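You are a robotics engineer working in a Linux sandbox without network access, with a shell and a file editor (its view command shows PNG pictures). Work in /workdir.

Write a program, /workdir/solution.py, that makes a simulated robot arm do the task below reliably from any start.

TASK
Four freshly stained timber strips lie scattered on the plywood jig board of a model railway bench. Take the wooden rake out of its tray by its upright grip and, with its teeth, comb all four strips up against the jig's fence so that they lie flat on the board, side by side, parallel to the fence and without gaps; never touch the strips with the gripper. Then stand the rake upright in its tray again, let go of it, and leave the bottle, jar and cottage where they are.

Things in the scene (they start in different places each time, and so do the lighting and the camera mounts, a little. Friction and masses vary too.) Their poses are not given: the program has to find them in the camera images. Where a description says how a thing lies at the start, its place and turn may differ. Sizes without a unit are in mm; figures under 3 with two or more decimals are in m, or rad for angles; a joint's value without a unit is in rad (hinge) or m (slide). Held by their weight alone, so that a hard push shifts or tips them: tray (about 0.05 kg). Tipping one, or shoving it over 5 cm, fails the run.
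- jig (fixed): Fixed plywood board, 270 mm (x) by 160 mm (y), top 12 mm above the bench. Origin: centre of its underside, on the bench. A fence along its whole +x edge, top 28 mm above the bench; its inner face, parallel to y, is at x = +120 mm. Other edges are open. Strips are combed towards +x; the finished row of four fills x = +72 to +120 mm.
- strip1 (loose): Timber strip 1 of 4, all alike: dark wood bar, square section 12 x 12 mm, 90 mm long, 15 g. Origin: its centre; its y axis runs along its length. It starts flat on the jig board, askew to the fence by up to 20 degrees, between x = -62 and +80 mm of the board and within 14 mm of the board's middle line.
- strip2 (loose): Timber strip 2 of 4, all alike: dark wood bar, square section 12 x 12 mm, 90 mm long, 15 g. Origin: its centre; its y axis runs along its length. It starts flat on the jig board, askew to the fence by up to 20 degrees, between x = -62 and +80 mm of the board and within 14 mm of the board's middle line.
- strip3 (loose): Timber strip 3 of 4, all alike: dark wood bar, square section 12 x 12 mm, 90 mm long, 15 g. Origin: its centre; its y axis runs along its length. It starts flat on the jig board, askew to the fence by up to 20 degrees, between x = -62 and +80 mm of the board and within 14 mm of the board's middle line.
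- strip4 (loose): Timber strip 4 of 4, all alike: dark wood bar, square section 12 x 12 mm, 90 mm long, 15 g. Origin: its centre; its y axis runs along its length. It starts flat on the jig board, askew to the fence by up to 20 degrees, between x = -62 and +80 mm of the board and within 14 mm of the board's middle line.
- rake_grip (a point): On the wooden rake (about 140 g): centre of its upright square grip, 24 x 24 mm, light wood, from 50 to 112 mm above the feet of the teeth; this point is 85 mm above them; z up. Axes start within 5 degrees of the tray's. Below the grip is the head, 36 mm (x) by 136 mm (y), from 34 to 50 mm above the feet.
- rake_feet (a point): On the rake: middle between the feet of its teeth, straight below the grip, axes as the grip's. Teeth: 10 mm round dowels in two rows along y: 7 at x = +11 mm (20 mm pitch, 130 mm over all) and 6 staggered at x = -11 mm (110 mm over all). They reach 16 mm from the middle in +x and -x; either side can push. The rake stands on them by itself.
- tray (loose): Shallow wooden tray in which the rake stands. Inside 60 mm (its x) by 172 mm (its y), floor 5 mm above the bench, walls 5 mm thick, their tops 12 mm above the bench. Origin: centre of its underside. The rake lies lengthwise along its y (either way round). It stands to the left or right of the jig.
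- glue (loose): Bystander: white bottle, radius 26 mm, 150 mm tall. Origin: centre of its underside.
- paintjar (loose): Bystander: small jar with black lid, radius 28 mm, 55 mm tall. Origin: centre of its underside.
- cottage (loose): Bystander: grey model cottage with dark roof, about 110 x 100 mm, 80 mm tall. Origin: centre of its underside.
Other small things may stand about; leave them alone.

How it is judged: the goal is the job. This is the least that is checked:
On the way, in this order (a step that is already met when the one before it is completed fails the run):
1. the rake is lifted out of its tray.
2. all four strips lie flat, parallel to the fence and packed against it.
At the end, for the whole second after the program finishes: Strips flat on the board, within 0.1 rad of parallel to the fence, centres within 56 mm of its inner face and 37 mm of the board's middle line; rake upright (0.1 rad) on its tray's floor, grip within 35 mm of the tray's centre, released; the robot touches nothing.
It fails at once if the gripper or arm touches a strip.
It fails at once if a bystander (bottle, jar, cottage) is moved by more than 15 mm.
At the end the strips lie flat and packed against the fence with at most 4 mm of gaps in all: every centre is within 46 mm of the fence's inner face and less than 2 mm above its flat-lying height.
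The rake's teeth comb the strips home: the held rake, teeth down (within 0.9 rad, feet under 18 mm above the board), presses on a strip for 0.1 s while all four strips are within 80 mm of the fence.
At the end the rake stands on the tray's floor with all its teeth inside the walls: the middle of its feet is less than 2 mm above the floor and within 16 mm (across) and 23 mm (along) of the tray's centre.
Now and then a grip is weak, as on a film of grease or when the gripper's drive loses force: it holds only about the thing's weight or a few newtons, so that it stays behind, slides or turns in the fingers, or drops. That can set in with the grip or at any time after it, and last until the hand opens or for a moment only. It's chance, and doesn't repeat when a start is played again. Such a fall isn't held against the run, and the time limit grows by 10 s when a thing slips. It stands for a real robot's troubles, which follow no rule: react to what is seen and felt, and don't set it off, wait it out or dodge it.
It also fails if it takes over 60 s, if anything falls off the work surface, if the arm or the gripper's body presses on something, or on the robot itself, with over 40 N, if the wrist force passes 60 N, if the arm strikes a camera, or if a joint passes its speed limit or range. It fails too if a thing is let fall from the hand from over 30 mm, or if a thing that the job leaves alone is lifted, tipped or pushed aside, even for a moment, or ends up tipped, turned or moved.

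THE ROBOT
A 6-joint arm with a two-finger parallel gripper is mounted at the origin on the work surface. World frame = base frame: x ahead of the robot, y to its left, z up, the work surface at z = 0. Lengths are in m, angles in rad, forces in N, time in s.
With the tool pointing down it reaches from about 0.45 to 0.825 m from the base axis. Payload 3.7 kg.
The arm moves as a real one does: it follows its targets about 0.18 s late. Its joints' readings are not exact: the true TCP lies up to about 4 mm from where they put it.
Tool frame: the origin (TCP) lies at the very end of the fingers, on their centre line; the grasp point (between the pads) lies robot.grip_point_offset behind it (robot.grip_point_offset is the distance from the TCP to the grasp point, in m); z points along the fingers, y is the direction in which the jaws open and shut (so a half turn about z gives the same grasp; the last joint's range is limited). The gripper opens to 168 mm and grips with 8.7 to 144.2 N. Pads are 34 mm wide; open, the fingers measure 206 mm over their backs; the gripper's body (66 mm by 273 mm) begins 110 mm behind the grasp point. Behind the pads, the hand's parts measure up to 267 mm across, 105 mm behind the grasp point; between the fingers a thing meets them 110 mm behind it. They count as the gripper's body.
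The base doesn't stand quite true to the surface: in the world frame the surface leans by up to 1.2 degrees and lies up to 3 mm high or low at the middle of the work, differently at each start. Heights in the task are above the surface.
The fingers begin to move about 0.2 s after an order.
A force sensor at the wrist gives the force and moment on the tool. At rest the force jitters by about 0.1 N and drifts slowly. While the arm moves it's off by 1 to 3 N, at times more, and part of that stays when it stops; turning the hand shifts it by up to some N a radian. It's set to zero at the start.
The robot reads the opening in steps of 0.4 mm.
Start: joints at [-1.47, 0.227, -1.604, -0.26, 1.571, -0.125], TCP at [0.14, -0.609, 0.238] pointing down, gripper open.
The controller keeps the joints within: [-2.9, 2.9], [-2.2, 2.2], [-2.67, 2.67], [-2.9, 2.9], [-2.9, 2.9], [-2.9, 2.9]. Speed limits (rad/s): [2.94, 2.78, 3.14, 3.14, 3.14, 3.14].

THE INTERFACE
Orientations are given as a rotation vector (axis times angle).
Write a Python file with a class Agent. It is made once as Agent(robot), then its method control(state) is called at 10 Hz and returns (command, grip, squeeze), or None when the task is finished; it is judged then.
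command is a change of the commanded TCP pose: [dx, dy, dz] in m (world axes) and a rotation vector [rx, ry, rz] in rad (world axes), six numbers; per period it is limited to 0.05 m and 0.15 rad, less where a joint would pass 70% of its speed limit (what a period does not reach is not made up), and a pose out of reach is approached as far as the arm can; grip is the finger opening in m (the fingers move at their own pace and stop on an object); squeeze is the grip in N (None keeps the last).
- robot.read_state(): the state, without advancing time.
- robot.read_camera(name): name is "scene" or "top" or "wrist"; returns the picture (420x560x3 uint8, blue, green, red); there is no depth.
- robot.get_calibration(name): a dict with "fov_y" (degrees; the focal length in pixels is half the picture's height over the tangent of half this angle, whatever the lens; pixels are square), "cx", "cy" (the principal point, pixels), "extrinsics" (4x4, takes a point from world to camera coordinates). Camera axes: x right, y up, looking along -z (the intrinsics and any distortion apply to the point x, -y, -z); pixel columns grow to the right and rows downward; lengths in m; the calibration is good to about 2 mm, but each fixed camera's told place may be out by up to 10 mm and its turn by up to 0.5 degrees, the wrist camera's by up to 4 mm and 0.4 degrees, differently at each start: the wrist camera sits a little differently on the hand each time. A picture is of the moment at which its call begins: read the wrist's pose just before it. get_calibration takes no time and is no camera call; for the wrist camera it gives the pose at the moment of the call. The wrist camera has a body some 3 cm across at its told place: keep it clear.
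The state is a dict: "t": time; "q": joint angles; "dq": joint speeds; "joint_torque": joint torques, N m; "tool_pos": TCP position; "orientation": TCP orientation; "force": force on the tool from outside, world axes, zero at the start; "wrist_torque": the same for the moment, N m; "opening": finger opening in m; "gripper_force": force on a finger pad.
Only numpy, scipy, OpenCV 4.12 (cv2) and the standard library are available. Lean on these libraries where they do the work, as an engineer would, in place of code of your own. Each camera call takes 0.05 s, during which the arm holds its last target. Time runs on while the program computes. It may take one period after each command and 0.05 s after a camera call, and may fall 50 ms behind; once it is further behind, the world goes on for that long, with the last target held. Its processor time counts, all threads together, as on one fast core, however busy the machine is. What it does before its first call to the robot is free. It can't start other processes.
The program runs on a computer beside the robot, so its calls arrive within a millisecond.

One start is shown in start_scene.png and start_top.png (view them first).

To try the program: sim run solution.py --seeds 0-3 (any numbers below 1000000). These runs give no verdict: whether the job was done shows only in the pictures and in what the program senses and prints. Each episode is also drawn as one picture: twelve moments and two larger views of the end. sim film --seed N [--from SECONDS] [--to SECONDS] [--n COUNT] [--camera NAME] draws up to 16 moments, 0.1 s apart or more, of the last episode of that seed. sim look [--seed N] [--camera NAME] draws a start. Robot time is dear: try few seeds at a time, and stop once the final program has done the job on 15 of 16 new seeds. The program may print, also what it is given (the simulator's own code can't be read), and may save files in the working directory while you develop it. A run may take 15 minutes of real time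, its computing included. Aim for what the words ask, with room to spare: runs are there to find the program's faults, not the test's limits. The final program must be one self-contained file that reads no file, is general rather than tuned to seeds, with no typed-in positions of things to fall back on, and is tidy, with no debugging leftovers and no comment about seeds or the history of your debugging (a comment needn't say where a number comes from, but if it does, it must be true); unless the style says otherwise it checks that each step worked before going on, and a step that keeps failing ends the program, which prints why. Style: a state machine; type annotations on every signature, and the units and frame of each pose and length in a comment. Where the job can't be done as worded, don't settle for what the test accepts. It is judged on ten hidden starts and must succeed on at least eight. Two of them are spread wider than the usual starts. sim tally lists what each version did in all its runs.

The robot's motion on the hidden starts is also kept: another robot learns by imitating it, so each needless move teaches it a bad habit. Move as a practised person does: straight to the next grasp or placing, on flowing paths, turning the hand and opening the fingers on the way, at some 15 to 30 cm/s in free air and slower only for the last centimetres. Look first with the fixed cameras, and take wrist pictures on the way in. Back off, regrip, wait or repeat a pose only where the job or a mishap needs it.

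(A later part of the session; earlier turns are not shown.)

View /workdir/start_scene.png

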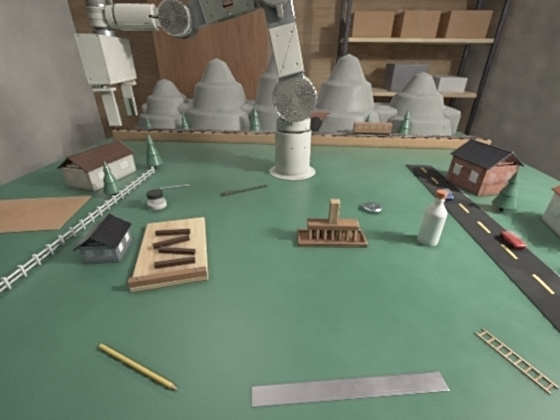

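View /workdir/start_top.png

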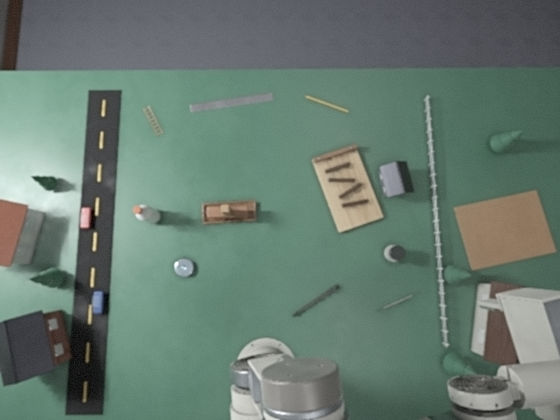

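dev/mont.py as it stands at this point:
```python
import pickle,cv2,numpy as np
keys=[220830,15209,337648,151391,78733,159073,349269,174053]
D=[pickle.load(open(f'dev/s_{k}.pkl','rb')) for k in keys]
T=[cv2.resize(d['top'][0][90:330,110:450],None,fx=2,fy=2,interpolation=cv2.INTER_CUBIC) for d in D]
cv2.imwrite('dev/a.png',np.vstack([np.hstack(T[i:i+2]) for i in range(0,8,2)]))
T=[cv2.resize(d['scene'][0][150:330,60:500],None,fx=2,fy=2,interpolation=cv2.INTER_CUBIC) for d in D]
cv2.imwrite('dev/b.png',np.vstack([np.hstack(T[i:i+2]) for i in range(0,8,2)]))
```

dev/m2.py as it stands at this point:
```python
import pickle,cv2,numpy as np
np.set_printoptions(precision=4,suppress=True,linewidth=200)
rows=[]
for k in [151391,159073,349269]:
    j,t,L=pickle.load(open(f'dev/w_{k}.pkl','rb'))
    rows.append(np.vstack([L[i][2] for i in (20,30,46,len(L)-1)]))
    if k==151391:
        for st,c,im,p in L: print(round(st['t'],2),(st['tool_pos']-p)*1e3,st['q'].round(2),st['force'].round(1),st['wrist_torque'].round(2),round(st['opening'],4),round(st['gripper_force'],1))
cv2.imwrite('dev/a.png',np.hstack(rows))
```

```bash
cd /workdir; cat > dev/p1.py <<'E'
"""Comb four timber strips against a jig's fence with a rake, then put the rake back.

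Units: lengths in m, angles in rad, forces in N, times in s; "px" marks picture lengths.
A pose is a 4x4 matrix that takes points from a thing's own frame to the frame named in
its comment. "World" is the robot's base frame and "tool" the TCP frame. The jig and tray
frames lie at the centre of their undersides, the rake frame midway between its feet.

The top camera finds the jig and the tray. From then on the wrist camera measures jig,
tray and rake alike, so that the error of its mount cancels between them.
"""
from __future__ import annotations

from collections import deque
from dataclasses import dataclass
from enum import Enum, auto
from itertools import product
from typing import Any, Callable, Generator, Sequence

import cv2
import numpy as np
from scipy.ndimage import gaussian_filter1d
from scipy.optimize import least_squares
from scipy.spatial.transform import Rotation

cv2.setNumThreads(1)

Array = np.ndarray

# Boxes: lowest and highest corner, m, each in the frame of the thing it belongs to.
BOARD = np.array([[-0.135, -0.080, 0.0], [0.135, 0.080, 0.012]])
FENCE = np.array([[0.120, -0.080, 0.0], [0.135, 0.080, 0.028]])
TRAY = np.array([[-0.035, -0.091, 0.0], [0.035, 0.091, 0.012]])
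HEAD = np.array([[-0.018, -0.068, 0.034], [0.018, 0.068, 0.050]])
GRIP = np.array([[-0.012, -0.012, 0.050], [0.012, 0.012, 0.112]])
TEETH = np.array([[-0.016, -0.065, 0.0], [0.016, 0.065, 0.034]])
HAND_BODY = np.array([[-0.033, -0.137, -0.125], [0.033, 0.137, -0.117]])  # tool frame


# ---------------------------------------------------------------- geometry

def pose(x: float = 0.0, y: float = 0.0, z: float = 0.0, yaw: float = 0.0) -> Array:
    """A level pose; m and rad in the parent frame."""
    return poses(np.array([x, y, z, 0.0, 0.0, yaw]))


def poses(offsets: Array) -> Array:
    """Poses from (..., 6) shifts (m) and rotation vectors (rad) in the parent frame."""
    result = np.tile(np.eye(4), offsets.shape[:-1] + (1, 1))
    result[..., :3, :3] = Rotation.from_rotvec(offsets[..., 3:]).as_matrix()
    result[..., :3, 3] = offsets[..., :3]
    return result


def pose_grid(**spans: tuple[float, float, int]) -> Array:
    """All poses over the given (from, to, count) spans; m and rad in the parent frame."""
    axes = [np.linspace(*spans.get(name, (0.0, 0.0, 1)))
            for name in ("x", "y", "z", "roll", "pitch", "yaw")]
    return poses(np.stack(np.meshgrid(*axes, indexing="ij"), -1).reshape(-1, 6))


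def difference(goal: Array, start: Array) -> Array:
    """Shift (m) and rotation vector (rad) between two poses, in their parent's axes."""
    turn = Rotation.from_matrix(goal[:3, :3] @ start[:3, :3].T)
    return np.r_[goal[:3, 3] - start[:3, 3], turn.as_rotvec()]


def displaced(start: Array, change: Array) -> Array:
    """The pose `start` after a shift (m) and turn (rad) in its parent's axes."""
    result = start.copy()
    result[:3, :3] = Rotation.from_rotvec(change[3:]).as_matrix() @ start[:3, :3]
    result[:3, 3] += change[:3]
    return result


def relative(frame: Array, other: Array) -> Array:
    """The pose `other` as seen from `frame`; both are given in one parent frame."""
    return np.linalg.solve(frame, other)


def transform(matrix: Array, points: Array) -> Array:
    """Apply a pose, or a 3x4 projection, to (..., 3) points in m."""
    return points @ matrix[:3, :3].T + matrix[:3, 3]


def corners(box: Array) -> Array:
    """A box's eight corners, m, in the box's frame."""
    return np.array(list(product(*box.T)))


def hand_boxes(opening: float) -> list[Array]:
    """Boxes round the hand (m, tool frame), with room for the camera mount's error."""
    inner = opening / 2
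    pad = np.array([[-0.022, inner - 0.004, -0.024], [0.022, inner + 0.026, 0.002]])
    shank = np.array([[-0.022, inner + 0.008, -0.120], [0.022, inner + 0.028, -0.020]])
    slide = np.array([[-0.026, inner + 0.008, -0.120], [0.030, inner + 0.062, -0.108]])
    return [HAND_BODY] + [box * [1, side, 1] for box in (pad, shank, slide) for side in (1, -1)]


# ---------------------------------------------------------------- perception

class Outline:
    """Points along a thing's edges (m, its own frame) and the faces that meet there."""

    def __init__(self, parts: Sequence[tuple[Array, float]], creases: bool,
                 keep: Callable[[Array, Array], bool] | None = None) -> None:
        """`parts` are boxes with their point spacing (m); `creases` adds the edges
        between two visible faces to the silhouette; `keep(box, point)` selects points."""
        rows = []
        for (box, spacing), axis, sides in product(parts, range(3), product((0, 1), repeat=2)):
            across = [other for other in range(3) if other != axis]
            faces = np.eye(3)[across] * (2 * np.array(sides)[:, None] - 1)
            count = round(np.ptp(box[:, axis]) / spacing)
            for along in np.linspace(*box[:, axis], count + 1)[1:-1]:
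                point = np.full(3, along)
                point[across] = box[sides, across]
                if keep is None or keep(box, point):
                    rows.append((point, np.eye(3)[axis], faces))
        self.points, self.tangents, self.faces = map(np.array, zip(*rows))
        self.creases = creases

    def seen(self, view: View, place: Array) -> tuple[Array, Array, Array]:
        """For the thing at `place` (world pose): the points that face the camera
        (m, own frame), their pixels and their edges' outward normals in the picture."""
        eye = transform(np.linalg.inv(place), view.eye)
        facing = (np.einsum("nfk,nk->nf", self.faces, eye - self.points) > 0).sum(1)
        shown = facing >= 1 if self.creases else facing == 1
        points = self.points[shown]
        pixels = view.project(place, points)
        along = view.project(place, points + 1e-3 * self.tangents[shown]) - pixels
        outward = view.project(place, points + 1e-3 * self.faces[shown].sum(1)) - pixels
        normals = along[:, ::-1] * [1, -1] / np.linalg.norm(along, axis=1, keepdims=True)
        normals[(normals * outward).sum(1) < 0] *= -1
        return points, pixels, normals


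JIG_OUTLINE = Outline(
    [(BOARD, 0.008), (FENCE, 0.008)], creases=False,
    keep=lambda box, point: point[0] > 0.130 if box is FENCE else point[0] < 0.110)
TRAY_OUTLINE = Outline([(TRAY, 0.007)], creases=False)
RAKE_OUTLINE = Outline([(HEAD, 0.005), (GRIP, 0.003)], creases=True)


class View:
    """One picture with its calibration."""

    DIRECTIONS = 12  # edge directions told apart over half a turn

    def __init__(self, picture: Array, calibration: dict[str, Any]) -> None:
        focal = picture.shape[0] / 2 / np.tan(np.radians(calibration["fov_y"]) / 2)  # px
        intrinsics = np.array([[focal, 0, calibration["cx"]],
                               [0, focal, calibration["cy"]], [0, 0, 1]])
        extrinsics = np.array(calibration["extrinsics"])
        self.projection = intrinsics @ np.diag([1, -1, -1]) @ extrinsics[:3]  # world m to px
        self.eye = np.linalg.inv(extrinsics)[:3, 3]  # m, world
        self.picture = picture.astype(np.float32)
        self.redness = self.picture[..., 2] - self.picture[..., 1]  # wood > 0 > bench
        self.clear = np.zeros(picture.shape[:2], np.uint8)  # 1 where nothing is in the way
        self.clear[3:-3, 3:-3] = 1

    def project(self, place: Array, points: Array) -> Array:
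        """Pixels of points (m, own frame) of a thing at `place` (world pose)."""
        rays = transform(self.projection @ place, points)
        return rays[..., :2] / rays[..., 2:]

    def hide(self, place: Array, boxes: Sequence[Array]) -> None:
        """Mark what is covered by the boxes of a thing at `place` (world pose)."""
        for box in boxes:
            hull = cv2.convexHull(self.project(place, corners(box)).round().astype(np.int32))
            cv2.fillConvexPoly(self.clear, hull, 0)

    def plan(self, plane: Array, cell: float, size: tuple[int, int]) -> Array:
        """The picture laid on the xy plane of `plane` (world pose) in cells of `cell` m;
        columns run along its x and rows along its y."""
        homography = (self.projection @ plane)[:, [0, 1, 3]] * [cell, cell, 1]
        return cv2.warpPerspective(self.picture, homography, size,
                                   flags=cv2.INTER_LINEAR | cv2.WARP_INVERSE_MAP)

    def wood_edges(self, pixels: Array, normals: Array, reach: int) -> tuple[Array, Array]:
        """Seek the step from wood to bench within `reach` px along each normal.
        Returns its pixel, and whether it was found."""
        steps = np.arange(-reach - 3, reach + 4)
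        lines = (pixels[:, None] + steps[:, None] * normals[:, None]).astype(np.float32)
        redness = cv2.remap(self.redness, lines, None, cv2.INTER_LINEAR)
        clear = cv2.erode(cv2.remap(self.clear, lines, None, cv2.INTER_NEAREST), np.ones((1, 7)))
        fall = -gaussian_filter1d(redness, 1.2, axis=1, order=1, mode="nearest")
        valid = (clear[:, 3:-3] > 0) & (redness[:, :-6] > 2) & (redness[:, 6:] < 0)
        rows = np.arange(len(pixels))
        best = np.argmax(fall[:, 3:-3] * valid, axis=1)
        before, peak, after = (fall[rows, best + k] for k in (2, 3, 4))
        found = valid[rows, best] & (peak > 2.5) & (peak >= np.maximum(before, after))
        fraction = (after - before) / np.maximum(2 * (2 * peak - before - after), 1e-6)
        return pixels + (best - reach + fraction)[:, None] * normals, found

    def edge_maps(self, low: Array, high: Array) -> Array:
        """Edge strength (0..1) per normal direction, between two corner pixels."""
        window = np.s_[low[1]:high[1] + 1, low[0]:high[0] + 1]
        shade_and_tint = np.array([[0.2, 0.5, 0.3], [3.0, -6.0, 3.0]])
        features = cv2.transform(cv2.log(self.picture[window] + 15), shade_and_tint)
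        features = cv2.GaussianBlur(features, (0, 0), 0.8)
        across, down = (cv2.Sobel(features, -1, dx, 1 - dx, scale=1 / 8) for dx in (1, 0))
        slopes = np.stack([
            cv2.magnitude(*cv2.split(cv2.addWeighted(across, np.cos(a), down, np.sin(a), 0)))
            for a in np.arange(self.DIRECTIONS) * np.pi / self.DIRECTIONS])
        slopes = np.maximum(slopes - np.roll(slopes, self.DIRECTIONS // 2, axis=0), 0)
        return slopes / (slopes + 0.06) * self.clear[window]

    def rake_scores(self, guess: Array, offsets: Array) -> Array:
        """How well (0..1) the picture's edges match the rake at each of the poses
        `offsets`, which are given in the frame of `guess` (world pose)."""
        points, _, normals = RAKE_OUTLINE.seen(self, guess)
        angles = np.arctan2(normals[:, 1], normals[:, 0])
        direction = np.rint(angles / np.pi * self.DIRECTIONS).astype(int) % self.DIRECTIONS
        cameras = (self.projection @ guess @ offsets).astype(np.float32)
        points = np.c_[points, np.ones(len(points))].astype(np.float32).T
        depth = cameras[:, 2] @ points
        columns = np.clip(cameras[:, 0] @ points / depth, 0, self.clear.shape[1] - 2)
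        rows = np.clip(cameras[:, 1] @ points / depth, 0, self.clear.shape[0] - 2)
        low = np.array([columns.min(), rows.min()], int)
        maps = self.edge_maps(low, np.array([columns.max(), rows.max()], int) + 1)
        columns -= np.float32(low[0])
        rows += (direction * maps.shape[1] - low[1]).astype(np.float32)
        return cv2.remap(np.concatenate(maps), columns, rows, cv2.INTER_LINEAR).mean(1)


class Tracker:
    """World pose of a resting wooden thing, fitted to its outline in the latest views."""

    SPREAD = np.array([0.012, 0.012, 0.005, 0.006, 0.006, 0.05])  # of the guess; m and rad

    def __init__(self, outline: Outline, guess: Array) -> None:
        self.outline = outline
        self.guess = guess  # world pose
        self.pose = guess  # world pose
        self.offset = np.zeros(6)  # m and rad, frame of the guess
        self.sightings: deque[tuple[Array, ...]] = deque(maxlen=8)
        self.last_eye = np.full(3, np.inf)  # m, world

    def update(self, view: View, reach: int = 22) -> None:
        """Add a view if it shows enough of the outline from a new place. The first one
        is searched to `reach` px from the guess."""
        if np.linalg.norm(view.eye - self.last_eye) < 0.008:
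            return
        points, pixels, normals = self.outline.seen(view, self.pose)
        edges, found = view.wood_edges(pixels, normals, 7 if len(self.sightings) > 2 else reach)
        if found.mean() < 0.3:
            return
        self.last_eye = view.eye
        projections = np.tile(view.projection @ self.guess, (found.sum(), 1, 1))
        self.sightings.append((points[found], edges[found], normals[found], projections))
        self.fit()

    def fit(self) -> None:
        """Fit the pose to all kept sightings, discounting stray edges."""
        points, edges, normals, projections = map(np.concatenate, zip(*self.sightings))
        lines = np.c_[normals, -(normals * edges).sum(1)]
        planes, depths = np.einsum("ni,nij->nj", lines, projections), projections[:, 2]
        points = np.c_[points, np.ones(len(points))]

        def misses(scaled: Array) -> Array:
            """Distances from the found edges (px), then the pull towards the guess."""
            placed = points @ poses(scaled * self.SPREAD).T
            gaps = (planes * placed).sum(1) / (depths * placed).sum(1)
            return np.r_[np.sign(gaps) * np.sqrt(np.log1p(gaps ** 2)), scaled]

        solution = least_squares(misses, self.offset / self.SPREAD, ftol=1e-3, max_nfev=25)
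        self.offset = solution.x * self.SPREAD
        self.pose = self.guess @ poses(self.offset)


def find_rectangle(mask: Array, size: Array) -> tuple[float, tuple[int, int], float]:
    """The best lone rectangle of `size` (cells) in a 0..1 mask: its match (up to 1),
    centre (cells) and turn (rad)."""
    rim = 2  # cells
    half = int(np.hypot(*size) / 2) + rim + 1
    x, y = np.meshgrid(*[np.arange(-half, half + 1)] * 2)
    matches = []
    for yaw in np.radians(np.arange(-90, 90, 5)):
        outside = np.maximum(abs(x * np.cos(yaw) + y * np.sin(yaw)) - size[0] / 2,
                             abs(y * np.cos(yaw) - x * np.sin(yaw)) - size[1] / 2)
        kernel = np.clip(-2 * outside, -1, 1) * (outside < rim) / size.prod()
        _, match, _, centre = cv2.minMaxLoc(cv2.filter2D(mask, -1, kernel))
        matches.append((match, centre, yaw))
    return max(matches)


def find_jig_and_tray(top: View) -> tuple[Array, Array] | None:
    """World poses of the jig and the tray in the top view, or None."""
    cell = 0.008  # m
    corner = pose(0.16, -0.68, BOARD[1, 2])  # world pose of a map of the bench ahead
    blue, green, red = cv2.split(top.plan(corner, cell / 2, (210, 340)))
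    wood = cv2.pyrDown(((red > green) & (red - blue > 0.1 * red + 3)).astype(np.float32))
    places = []
    for box, outline in ((BOARD, JIG_OUTLINE), (TRAY, TRAY_OUTLINE)):
        size = np.ptp(box, axis=0)[:2] / cell
        match, centre, yaw = find_rectangle(wood, size)
        if match < 0.55:
            return None
        taken = cv2.boxPoints((centre, tuple(size + 1), np.degrees(yaw)))
        cv2.fillConvexPoly(wood, taken.round().astype(np.int32), 0)
        tracker = Tracker(outline, corner @ pose(*np.multiply(centre, cell), -BOARD[1, 2], yaw))
        tracker.update(top, reach=5)
        fitted = tracker.pose
        places.append(pose(*fitted[:2, 3], yaw=np.arctan2(fitted[1, 0], fitted[0, 0])))
    jig, tray = places
    return max((jig, jig @ pose(yaw=np.pi)), key=lambda way: fence_redness(top, way)), tray


def fence_redness(view: View, jig: Array) -> float:
    """Red over green where a jig at `jig` (world pose) has its fence of reddish wood."""
    band = view.plan(jig @ pose(0.122, -0.070, FENCE[1, 2]), 0.002, (4, 70))
    return float(band[..., 2].mean() / band[..., 1].mean())


def rearmost_strip(view: View, jig: Array) -> float:
    """Least x (m, jig frame) of dark wood on the board of the jig at `jig` (world pose)."""
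    cell, first = 0.002, -0.126  # m, jig frame
    shade = view.plan(jig @ pose(first, -0.068, 0.020), cell, (120, 68))[..., 2]
    _, dark = cv2.threshold(shade.astype(np.uint8), 0, 1, cv2.THRESH_BINARY_INV | cv2.THRESH_OTSU)
    return first + cell * int(np.argmax(dark.sum(0) >= 3))
E
cat > dev/t1.py <<'E'
import sys; sys.path.insert(0,'dev')
from p1 import *
import pickle,time
np.set_printoptions(precision=2,suppress=True,linewidth=200)
def f(T): return np.r_[T[:3,3]*1e3,Rotation.from_matrix(T[:3,:3]).as_euler('zyx',degrees=True)[::-1]]
for k in [220830,15209,337648,151391,78733,159073,349269,174053]:
    d=pickle.load(open(f'dev/s_{k}.pkl','rb'));t=time.process_time(); v=View(*d['top']); j,tr=find_jig_and_tray(v); print(f(j),f(tr),rearmost_strip(v,j),fence_redness(v,j)-fence_redness(v,j@pose(yaw=np.pi)),time.process_time()-t)
G=pose_grid(x=(-.014,.014,21),y=(-.021,.021,31),yaw=(-.1,.1,9))
cols=[]
for k in [151391,159073,349269]:
    d=pickle.load(open(f'dev/s_{k}.pkl','rb')); j,tr=find_jig_and_tray(View(*d['top']))
    J,T=Tracker(JIG_OUTLINE,j),Tracker(TRAY_OUTLINE,tr); S=0; ims=[]
    L=pickle.load(open(f'dev/w_{k}.pkl','rb'))[2]; rk=tr
    for i,(st,cal,im,_) in enumerate(L):
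        t=time.process_time()
        tool=poses(np.r_[st['tool_pos'],st['orientation']]); v=View(im,cal); v.hide(tool,hand_boxes(st['opening'])); v.clear[300:]=0
        if i==46: hold=relative(tool,rk)
        if i>46: rk=tool@hold; v.hide(rk,[HEAD,TEETH])
        J.update(v);T.update(v); s=''; t1=time.process_time()
        if len(T.sightings)>1 and i<40:
            sc=v.rake_scores(T.pose,G); S=S+sc; rk=T.pose@G[S.argmax()]; s=f(G[sc.argmax()])[[0,1,5]],round(float(sc.max()),2),round(float(sc.mean()),2)
        if 12<i<38 or i>48 and i%3==0: print(i,f(J.pose),f(T.pose),*s,int((t1-t)*1e3),int((time.process_time()-t1)*1e3))
        if i in(22,33,len(L)-1):
            o=cv2.resize((im*(0.7+0.5*v.clear[...,None])).clip(0,255).astype(np.uint8),None,fx=2,fy=2)
            for O,P,c in((JIG_OUTLINE,J.pose,(0,0,255)),(TRAY_OUTLINE,T.pose,(255,0,0)),(RAKE_OUTLINE,rk,(0,255,255))):
                for p in O.seen(v,P)[1]: cv2.circle(o,(int(p[0]*2+1),int(p[1]*2+1)),1,c,-1)
            ims.append(o[60:680,160:800])
    cols.append(np.vstack(ims))
cv2.imwrite('dev/a.png',np.hstack(cols))
E
OMP_NUM_THREADS=1 python3 dev/t1.py
```

View /workdir/dev/a.png

```text
[464.54 219.42   0.    -0.     0.   -21.9 ] [ 667.92 -191.86    0.     -0.      0.     10.01] -0.068 0.12345051765441895 0.14580977400000006
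[ 602.17 -108.95    0.     -0.      0.     20.57] [544.55 268.09   0.    -0.     0.    -4.7 ] -0.088 0.11586189270019531 0.13591315299999995
[530.92 237.32   0.    -0.     0.   -18.97] [ 524.84 -135.82    0.     -0.      0.    -20.91] -0.068 0.10921430587768555 0.136041234
[ 498.56 -175.55    0.     -0.      0.      3.75] [617.37  36.75   0.    -0.     0.   -15.73] -0.076 0.1022026538848877 0.13565460499999993
[462.06 260.39   0.    -0.     0.   -19.66] [ 471.34 -230.8     0.     -0.      0.    -15.02] -0.07 0.11700284481048584 0.13071870800000007
[ 599.63 -200.32    0.     -0.      0.    -10.21] [569.57 184.34   0.    -0.     0.   -21.39] -0.07 0.08722031116485596 0.1307215960000001
[593.53 215.25   0.    -0.     0.    -5.56] [ 642.66 -165.45    0.     -0.      0.     -8.27] -0.07200000000000001 0.09443402290344238 0.13031162299999988
[ 560.2  -234.39    0.     -0.      0.    -12.79] [617.28  92.73   0.    -0.     0.    14.79] -0.076 0.1080482006072998 0.13279424800000017
13 [ 498.56 -175.55    0.     -0.      0.      3.75] [617.37  36.75   0.    -0.     0.   -15.73] 2 0
14 [ 498.56 -175.55    0.     -0.      0.      3.75] [617.37  36.75   0.    -0.     0.   -15.73] 2 0
15 [ 498.56 -175.55    0.     -0.      0.      3.75] [617.37  36.75   0.    -0.     0.   -15.73] 2 0
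16 [ 498.19 -168.17    0.33   -0.     -0.      4.22] [617.37  36.75   0.    -0.     0.   -15.73] 7 0
17 [ 496.62 -167.62   -4.41   -0.2    -0.15    4.25] [617.37  36.75   0.    -0.     0.   -15.73] 6 0
18 [ 496.75 -168.27   -3.97   -0.23   -0.41    4.17] [617.37  36.75   0.    -0.     0.   -15.73] 6 0
19 [ 496.8  -168.77   -3.58   -0.04   -0.67    4.11] [617.37  36.75   0.    -0.     0.   -15.73] 7 0
20 [ 496.82 -169.2    -3.09    0.1    -1.01    4.  ] [617.37  36.75   0.    -0.     0.   -15.73] 7 0
21 [ 496.83 -169.35   -2.91    0.11   -1.21    3.95] [612.68  44.78   0.99  -0.01  -0.   -15.47] 11 0
22 [ 496.88 -169.41   -2.95    0.14   -1.2     3.95] [612.39  43.99   3.26  -0.02  -0.01 -15.54] [  7. -21.   0.] 0.29 0.12 8 22
23 [ 496.92 -169.48   -2.94    0.21   -1.2     3.95] [612.35  43.75   3.71  -0.03  -0.   -15.59] [ 0.    0.   -2.86] 0.4 0.18 9 21
24 [ 496.99 -169.6    -3.16    0.45   -1.1     3.95] [612.28  43.62   4.12  -0.03  -0.   -15.58] [ 0.    0.   -2.86] 0.43 0.22 9 25
25 [ 497.07 -169.72   -3.2     0.56   -1.1     3.96] [612.26  43.62   4.2   -0.02  -0.01 -15.56] [ 0.   -1.4  -2.86] 0.43 0.24 9 23
26 [ 497.07 -169.72   -3.2     0.56   -1.1     3.96] [612.26  43.62   4.2   -0.02  -0.01 -15.56] [ 0.  -1.4 -4.3] 0.45 0.24 1 23
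27 [ 497.07 -169.72   -3.2     0.56   -1.1     3.96] [612.26  43.62   4.2   -0.02  -0.01 -15.56] [ 0.   -1.4  -5.73] 0.46 0.23 1 23
28 [ 497.15 -169.86   -3.34    0.52   -1.05    3.96] [612.25  43.61   4.16  -0.    -0.02 -15.55] [ 0.  -1.4 -4.3] 0.43 0.23 8 23
29 [ 497.22 -169.97   -3.49    0.43   -0.97    3.95] [612.26  43.62   3.99   0.    -0.02 -15.55] [ 0.  -1.4 -4.3] 0.43 0.22 8 23
30 [ 497.29 -170.14   -3.79    0.21   -0.74    3.92] [612.27  43.62   3.83   0.    -0.02 -15.54] [ 0.  -1.4 -4.3] 0.41 0.2 8 23
31 [ 497.29 -170.14   -3.79    0.21   -0.74    3.92] [612.27  43.62   3.83   0.    -0.02 -15.54] [ 0.  -1.4 -4.3] 0.41 0.2 1 23
32 [ 497.32 -170.31   -3.93    0.02   -0.52    3.88] [612.32  43.61   3.32   0.03  -0.04 -15.55] [ 0.  -1.4 -4.3] 0.4 0.19 8 24
33 [ 497.37 -170.43   -4.24    0.05   -0.26    3.85] [612.35  43.59   3.     0.05  -0.05 -15.56] [-14.   -21.    -1.43] 0.37 0.18 8 24
34 [ 497.36 -170.5    -4.25    0.23   -0.09    3.84] [612.37  43.59   2.73   0.07  -0.07 -15.54] [-14.   -21.    -1.43] 0.35 0.17 9 23
35 [ 496.44 -170.29   -0.01    0.21    0.08    3.83] [612.41  43.6    2.32   0.09  -0.08 -15.54] [-14.   -21.    -1.43] 0.33 0.15 10 26
36 [ 496.06 -170.23    1.47    0.21    0.14    3.82] [612.45  43.59   1.93   0.09  -0.08 -15.54] [-14.   -21.    -2.86] 0.3 0.13 7 23
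37 [ 496.06 -170.23    1.47    0.21    0.14    3.82] [612.45  43.59   1.93   0.09  -0.08 -15.54] [-14.   -21.    -2.86] 0.29 0.13 0 24
51 [ 496.06 -170.29    1.33    0.2     0.09    3.83] [612.49  43.58   1.47   0.09  -0.08 -15.53] 6 0
54 [ 496.18 -170.36    0.71    0.21    0.08    3.84] [612.49  43.61   1.34   0.08  -0.08 -15.52] 6 0
57 [ 497.22 -170.55   -3.97    0.02   -0.54    3.81] [612.5   43.66   1.31   0.05  -0.05 -15.53] 8 0
60 [ 497.34 -169.96   -4.68    0.52   -0.36    3.87] [612.5   43.66   1.31   0.05  -0.05 -15.53] 5 0
63 [ 497.06 -169.38   -4.45    0.32   -0.68    3.89] [612.5   43.66   1.31   0.05  -0.05 -15.53] 5 0
66 [ 496.87 -168.89   -4.18    0.25   -0.76    3.94] [612.5   43.66   1.31   0.05  -0.05 -15.53] 6 0
69 [ 496.87 -168.65   -3.99    0.27   -0.63    4.  ] [612.5   43.66   1.31   0.05  -0.05 -15.53] 1 0
13 [ 599.63 -200.32    0.     -0.      0.    -10.21] [569.57 184.34   0.    -0.     0.   -21.39] 1 0
14 [ 599.63 -200.32    0.     -0.      0.    -10.21] [569.57 184.34   0.    -0.     0.   -21.39] 1 0
15 [ 599.97 -200.74   -8.43    0.05    0.03   -9.89] [569.57 184.34   0.    -0.     0.   -21.39] 6 0
16 [ 599.77 -201.26   -8.15    0.07    0.17   -9.82] [569.57 184.34   0.    -0.     0.   -21.39] 4 0
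17 [ 599.6  -201.78   -7.55    0.32    0.39   -9.74] [569.57 184.34   0.    -0.     0.   -21.39] 5 0
18 [ 599.55 -202.14   -7.17    0.44    0.69   -9.73] [569.57 184.34   0.    -0.     0.   -21.39] 4 0
19 [ 599.57 -202.23   -7.26    0.53    0.76   -9.75] [569.57 184.34   0.    -0.     0.   -21.39] 5 0
20 [ 599.56 -202.26   -7.35    0.61    0.82   -9.76] [569.57 184.34   0.    -0.     0.   -21.39] 4 0
21 [ 599.55 -202.34   -7.32    0.66    0.91   -9.77] [569.57 184.34   0.    -0.     0.   -21.39] 4 0
22 [ 599.53 -202.4    -7.21    0.74    0.95   -9.78] [569.57 184.34   0.    -0.     0.   -21.39] 4 0
23 [ 599.51 -202.5    -7.36    0.99    0.86   -9.79] [564.28 184.43  -0.15  -0.    -0.01 -20.89] 9 0
24 [ 599.51 -202.5    -7.36    0.99    0.86   -9.79] [563.84 184.04   0.84  -0.01  -0.02 -20.8 ] [-12.6  -21.     1.43] 0.21 0.08 4 18
25 [ 599.51 -202.5    -7.36    0.99    0.86   -9.79] [563.37 183.68   2.51  -0.01  -0.03 -20.8 ] [-14.   -21.     2.86] 0.25 0.11 4 16
26 [ 599.51 -202.5    -7.36    0.99    0.86   -9.79] [563.37 183.68   2.51  -0.01  -0.03 -20.8 ] [-14.   -21.     2.86] 0.26 0.12 1 16
27 [ 599.51 -202.5    -7.36    0.99    0.86   -9.79] [563.13 183.68   3.17   0.01  -0.05 -20.72] [-14.   -21.     2.86] 0.25 0.12 4 17
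28 [ 599.51 -202.5    -7.36    0.99    0.86   -9.79] [563.1  183.71   3.13   0.02  -0.07 -20.71] [-14.  -21.   -4.3] 0.25 0.1 4 13
29 [ 599.51 -202.5    -7.36    0.99    0.86   -9.79] [563.16 183.81   2.82   0.03  -0.06 -20.72] [-14.   -21.    -2.86] 0.2 0.08 5 15
30 [ 599.51 -202.5    -7.36    0.99    0.86   -9.79] [563.23 183.9    2.48   0.03  -0.06 -20.71] [-14.  -21.   -4.3] 0.17 0.06 4 14
31 [ 599.51 -202.5    -7.36    0.99    0.86   -9.79] [563.23 183.9    2.48   0.03  -0.06 -20.71] [-12.6  -21.     1.43] 0.16 0.06 1 15
32 [ 599.51 -202.5    -7.36    0.99    0.86   -9.79] [563.26 183.89   2.34   0.02  -0.05 -20.71] [-14.  -21.   -4.3] 0.16 0.06 4 16
33 [ 599.51 -202.5    -7.36    0.99    0.86   -9.79] [563.29 183.93   2.11   0.03  -0.05 -20.7 ] [-14.  -21.   -4.3] 0.14 0.05 4 14
34 [ 599.51 -202.5    -7.36    0.99    0.86   -9.79] [563.33 184.01   1.96   0.02  -0.02 -20.69] [-11.2 -21.    0. ] 0.13 0.04 4 15
35 [ 599.51 -202.5    -7.36    0.99    0.86   -9.79] [563.37 184.1    1.77   0.02  -0.01 -20.63] [-11.2 -21.    0. ] 0.11 0.03 4 16
36 [ 599.51 -202.5    -7.36    0.99    0.86   -9.79] [563.47 184.15   1.44   0.01  -0.03 -20.6 ] [-11.2 -21.    0. ] 0.1 0.03 4 17
37 [ 599.51 -202.5    -7.36    0.99    0.86   -9.79] [563.47 184.15   1.44   0.01  -0.03 -20.6 ] [-11.2 -21.    0. ] 0.09 0.03 1 19
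51 [ 599.51 -202.5    -7.36    0.99    0.86   -9.79] [563.47 184.15   1.44   0.01  -0.03 -20.6 ] 1 0
54 [ 599.51 -202.5    -7.36    0.99    0.86   -9.79] [563.47 184.15   1.44   0.01  -0.03 -20.6 ] 1 0
57 [ 599.52 -202.61   -7.56    1.04    0.83   -9.81] [563.47 184.15   1.44   0.01  -0.03 -20.6 ] 4 0
60 [ 599.79 -202.7    -7.78    0.87    0.97   -9.79] [563.47 184.15   1.44   0.01  -0.03 -20.6 ] 5 0
63 [ 600.16 -202.57   -7.34    0.94    0.28   -9.73] [563.47 184.15   1.44   0.01  -0.03 -20.6 ] 4 0
66 [ 600.19 -202.23   -6.6    -0.77    0.65   -9.7 ] [563.47 184.15   1.44   0.01  -0.03 -20.6 ] 5 0
69 [ 600.19 -202.23   -6.6    -0.77    0.65   -9.7 ] [563.47 184.15   1.44   0.01  -0.03 -20.6 ] 1 0
13 [593.53 215.25   0.    -0.     0.    -5.56] [ 642.66 -165.45    0.     -0.      0.     -8.27] 1 0
14 [593.53 215.25   0.    -0.     0.    -5.56] [ 642.66 -165.45    0.     -0.      0.     -8.27] 1 0
15 [593.53 215.25   0.    -0.     0.    -5.56] [ 642.66 -165.45    0.     -0.      0.     -8.27] 1 0
16 [593.53 215.25   0.    -0.     0.    -5.56] [ 642.66 -165.45    0.     -0.      0.     -8.27] 1 0
17 [593.53 215.25   0.    -0.     0.    -5.56] [ 642.66 -165.45    0.     -0.      0.     -8.27] 1 0
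18 [593.53 215.25   0.    -0.     0.    -5.56] [ 642.66 -165.45    0.     -0.      0.     -8.27] 1 0
19 [593.53 215.25   0.    -0.     0.    -5.56] [ 640.27 -160.7     3.18   -0.02    0.03   -7.88] 7 0
20 [593.53 215.25   0.    -0.     0.    -5.56] [ 639.78 -161.92    5.67   -0.03    0.05   -7.69] [-14.   -21.     1.43] 0.22 0.1 4 18
21 [593.53 215.25   0.    -0.     0.    -5.56] [ 639.71 -162.39    6.51   -0.04    0.05   -7.68] [ 4.2  -7.   -5.73] 0.38 0.2 5 17
22 [593.53 215.25   0.    -0.     0.    -5.56] [ 639.81 -162.48    6.34   -0.03    0.14   -7.67] [ 2.8 -7.  -4.3] 0.47 0.27 4 17
23 [593.53 215.25   0.    -0.     0.    -5.56] [ 639.87 -162.63    6.47   -0.02    0.2    -7.66] [ 2.8  -7.   -5.73] 0.51 0.3 5 17
24 [593.53 215.25   0.    -0.     0.    -5.56] [ 640.08 -162.77    5.06   -0.43    0.28   -7.69] [ 2.8  -8.4  -5.73] 0.52 0.31 6 18
25 [593.53 215.25   0.    -0.     0.    -5.56] [ 640.22 -162.9     4.3    -0.69    0.33   -7.73] [-11.2  -7.    0. ] 0.5 0.3 5 19
26 [593.53 215.25   0.    -0.     0.    -5.56] [ 640.22 -162.9     4.3    -0.69    0.33   -7.73] [ 1.4  -8.4  -2.86] 0.51 0.3 2 18
27 [593.53 215.25   0.    -0.     0.    -5.56] [ 640.22 -162.9     4.3    -0.69    0.33   -7.73] [ 1.4  -8.4  -2.86] 0.5 0.3 1 19
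28 [593.53 215.25   0.    -0.     0.    -5.56] [ 640.3  -163.      4.03   -0.8     0.37   -7.74] [ 1.4  -8.4  -2.86] 0.49 0.29 6 19
29 [593.53 215.25   0.    -0.     0.    -5.56] [ 640.4  -163.11    3.63   -0.7     0.3    -7.7 ] [ 1.4  -8.4  -2.86] 0.49 0.29 5 17
30 [593.53 215.25   0.    -0.     0.    -5.56] [ 640.47 -163.22    3.51   -0.54    0.17   -7.65] [ 2.8  -7.   -5.73] 0.5 0.29 5 18
31 [593.53 215.25   0.    -0.     0.    -5.56] [ 640.47 -163.22    3.51   -0.54    0.17   -7.65] [ 2.8  -7.   -5.73] 0.5 0.28 1 18
32 [593.53 215.25   0.    -0.     0.    -5.56] [ 640.55 -163.32    3.34   -0.39    0.01   -7.62] [ 2.8  -7.   -5.73] 0.5 0.27 5 18
33 [593.53 215.25   0.    -0.     0.    -5.56] [ 640.59 -163.4     3.2    -0.27    0.03   -7.6 ] [ 2.8  -7.   -5.73] 0.47 0.26 5 19
34 [593.53 215.25   0.    -0.     0.    -5.56] [ 640.6  -163.47    3.1    -0.13    0.02   -7.57] [ 2.8  -5.6  -5.73] 0.46 0.25 5 20
35 [593.53 215.25   0.    -0.     0.    -5.56] [ 640.61 -163.52    2.92   -0.04    0.02   -7.54] [ 2.8  -5.6  -5.73] 0.42 0.23 5 20
36 [593.53 215.25   0.    -0.     0.    -5.56] [ 640.63 -163.56    2.69    0.02    0.     -7.52] [ 2.8  -5.6  -2.86] 0.39 0.21 5 20
37 [593.53 215.25   0.    -0.     0.    -5.56] [ 640.63 -163.56    2.69    0.02    0.     -7.52] [ -5.6 -18.2   0. ] 0.4 0.2 1 20
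51 [593.53 215.25   0.    -0.     0.    -5.56] [ 640.64 -163.6     2.41    0.05   -0.01   -7.51] 4 0
54 [593.53 215.25   0.    -0.     0.    -5.56] [ 640.66 -163.61    2.24    0.02   -0.01   -7.51] 4 0
57 [593.53 215.25   0.    -0.     0.    -5.56] [ 640.81 -163.54    2.03    0.11   -0.17   -7.51] 4 0
60 [593.53 215.25   0.    -0.     0.    -5.56] [ 641.04 -163.59    1.98    0.05   -0.24   -7.67] 4 0
63 [593.08 220.96   1.32   0.     0.02  -5.58] [ 641.04 -163.59    1.98    0.05   -0.24   -7.67] 7 0
66 [593.52 220.32   1.53  -0.06   0.63  -5.42] [ 641.04 -163.59    1.98    0.05   -0.24   -7.67] 4 0
69 [593.61 220.07   1.92  -0.11   0.95  -5.36] [ 641.04 -163.59    1.98    0.05   -0.24   -7.67] 1 0
```

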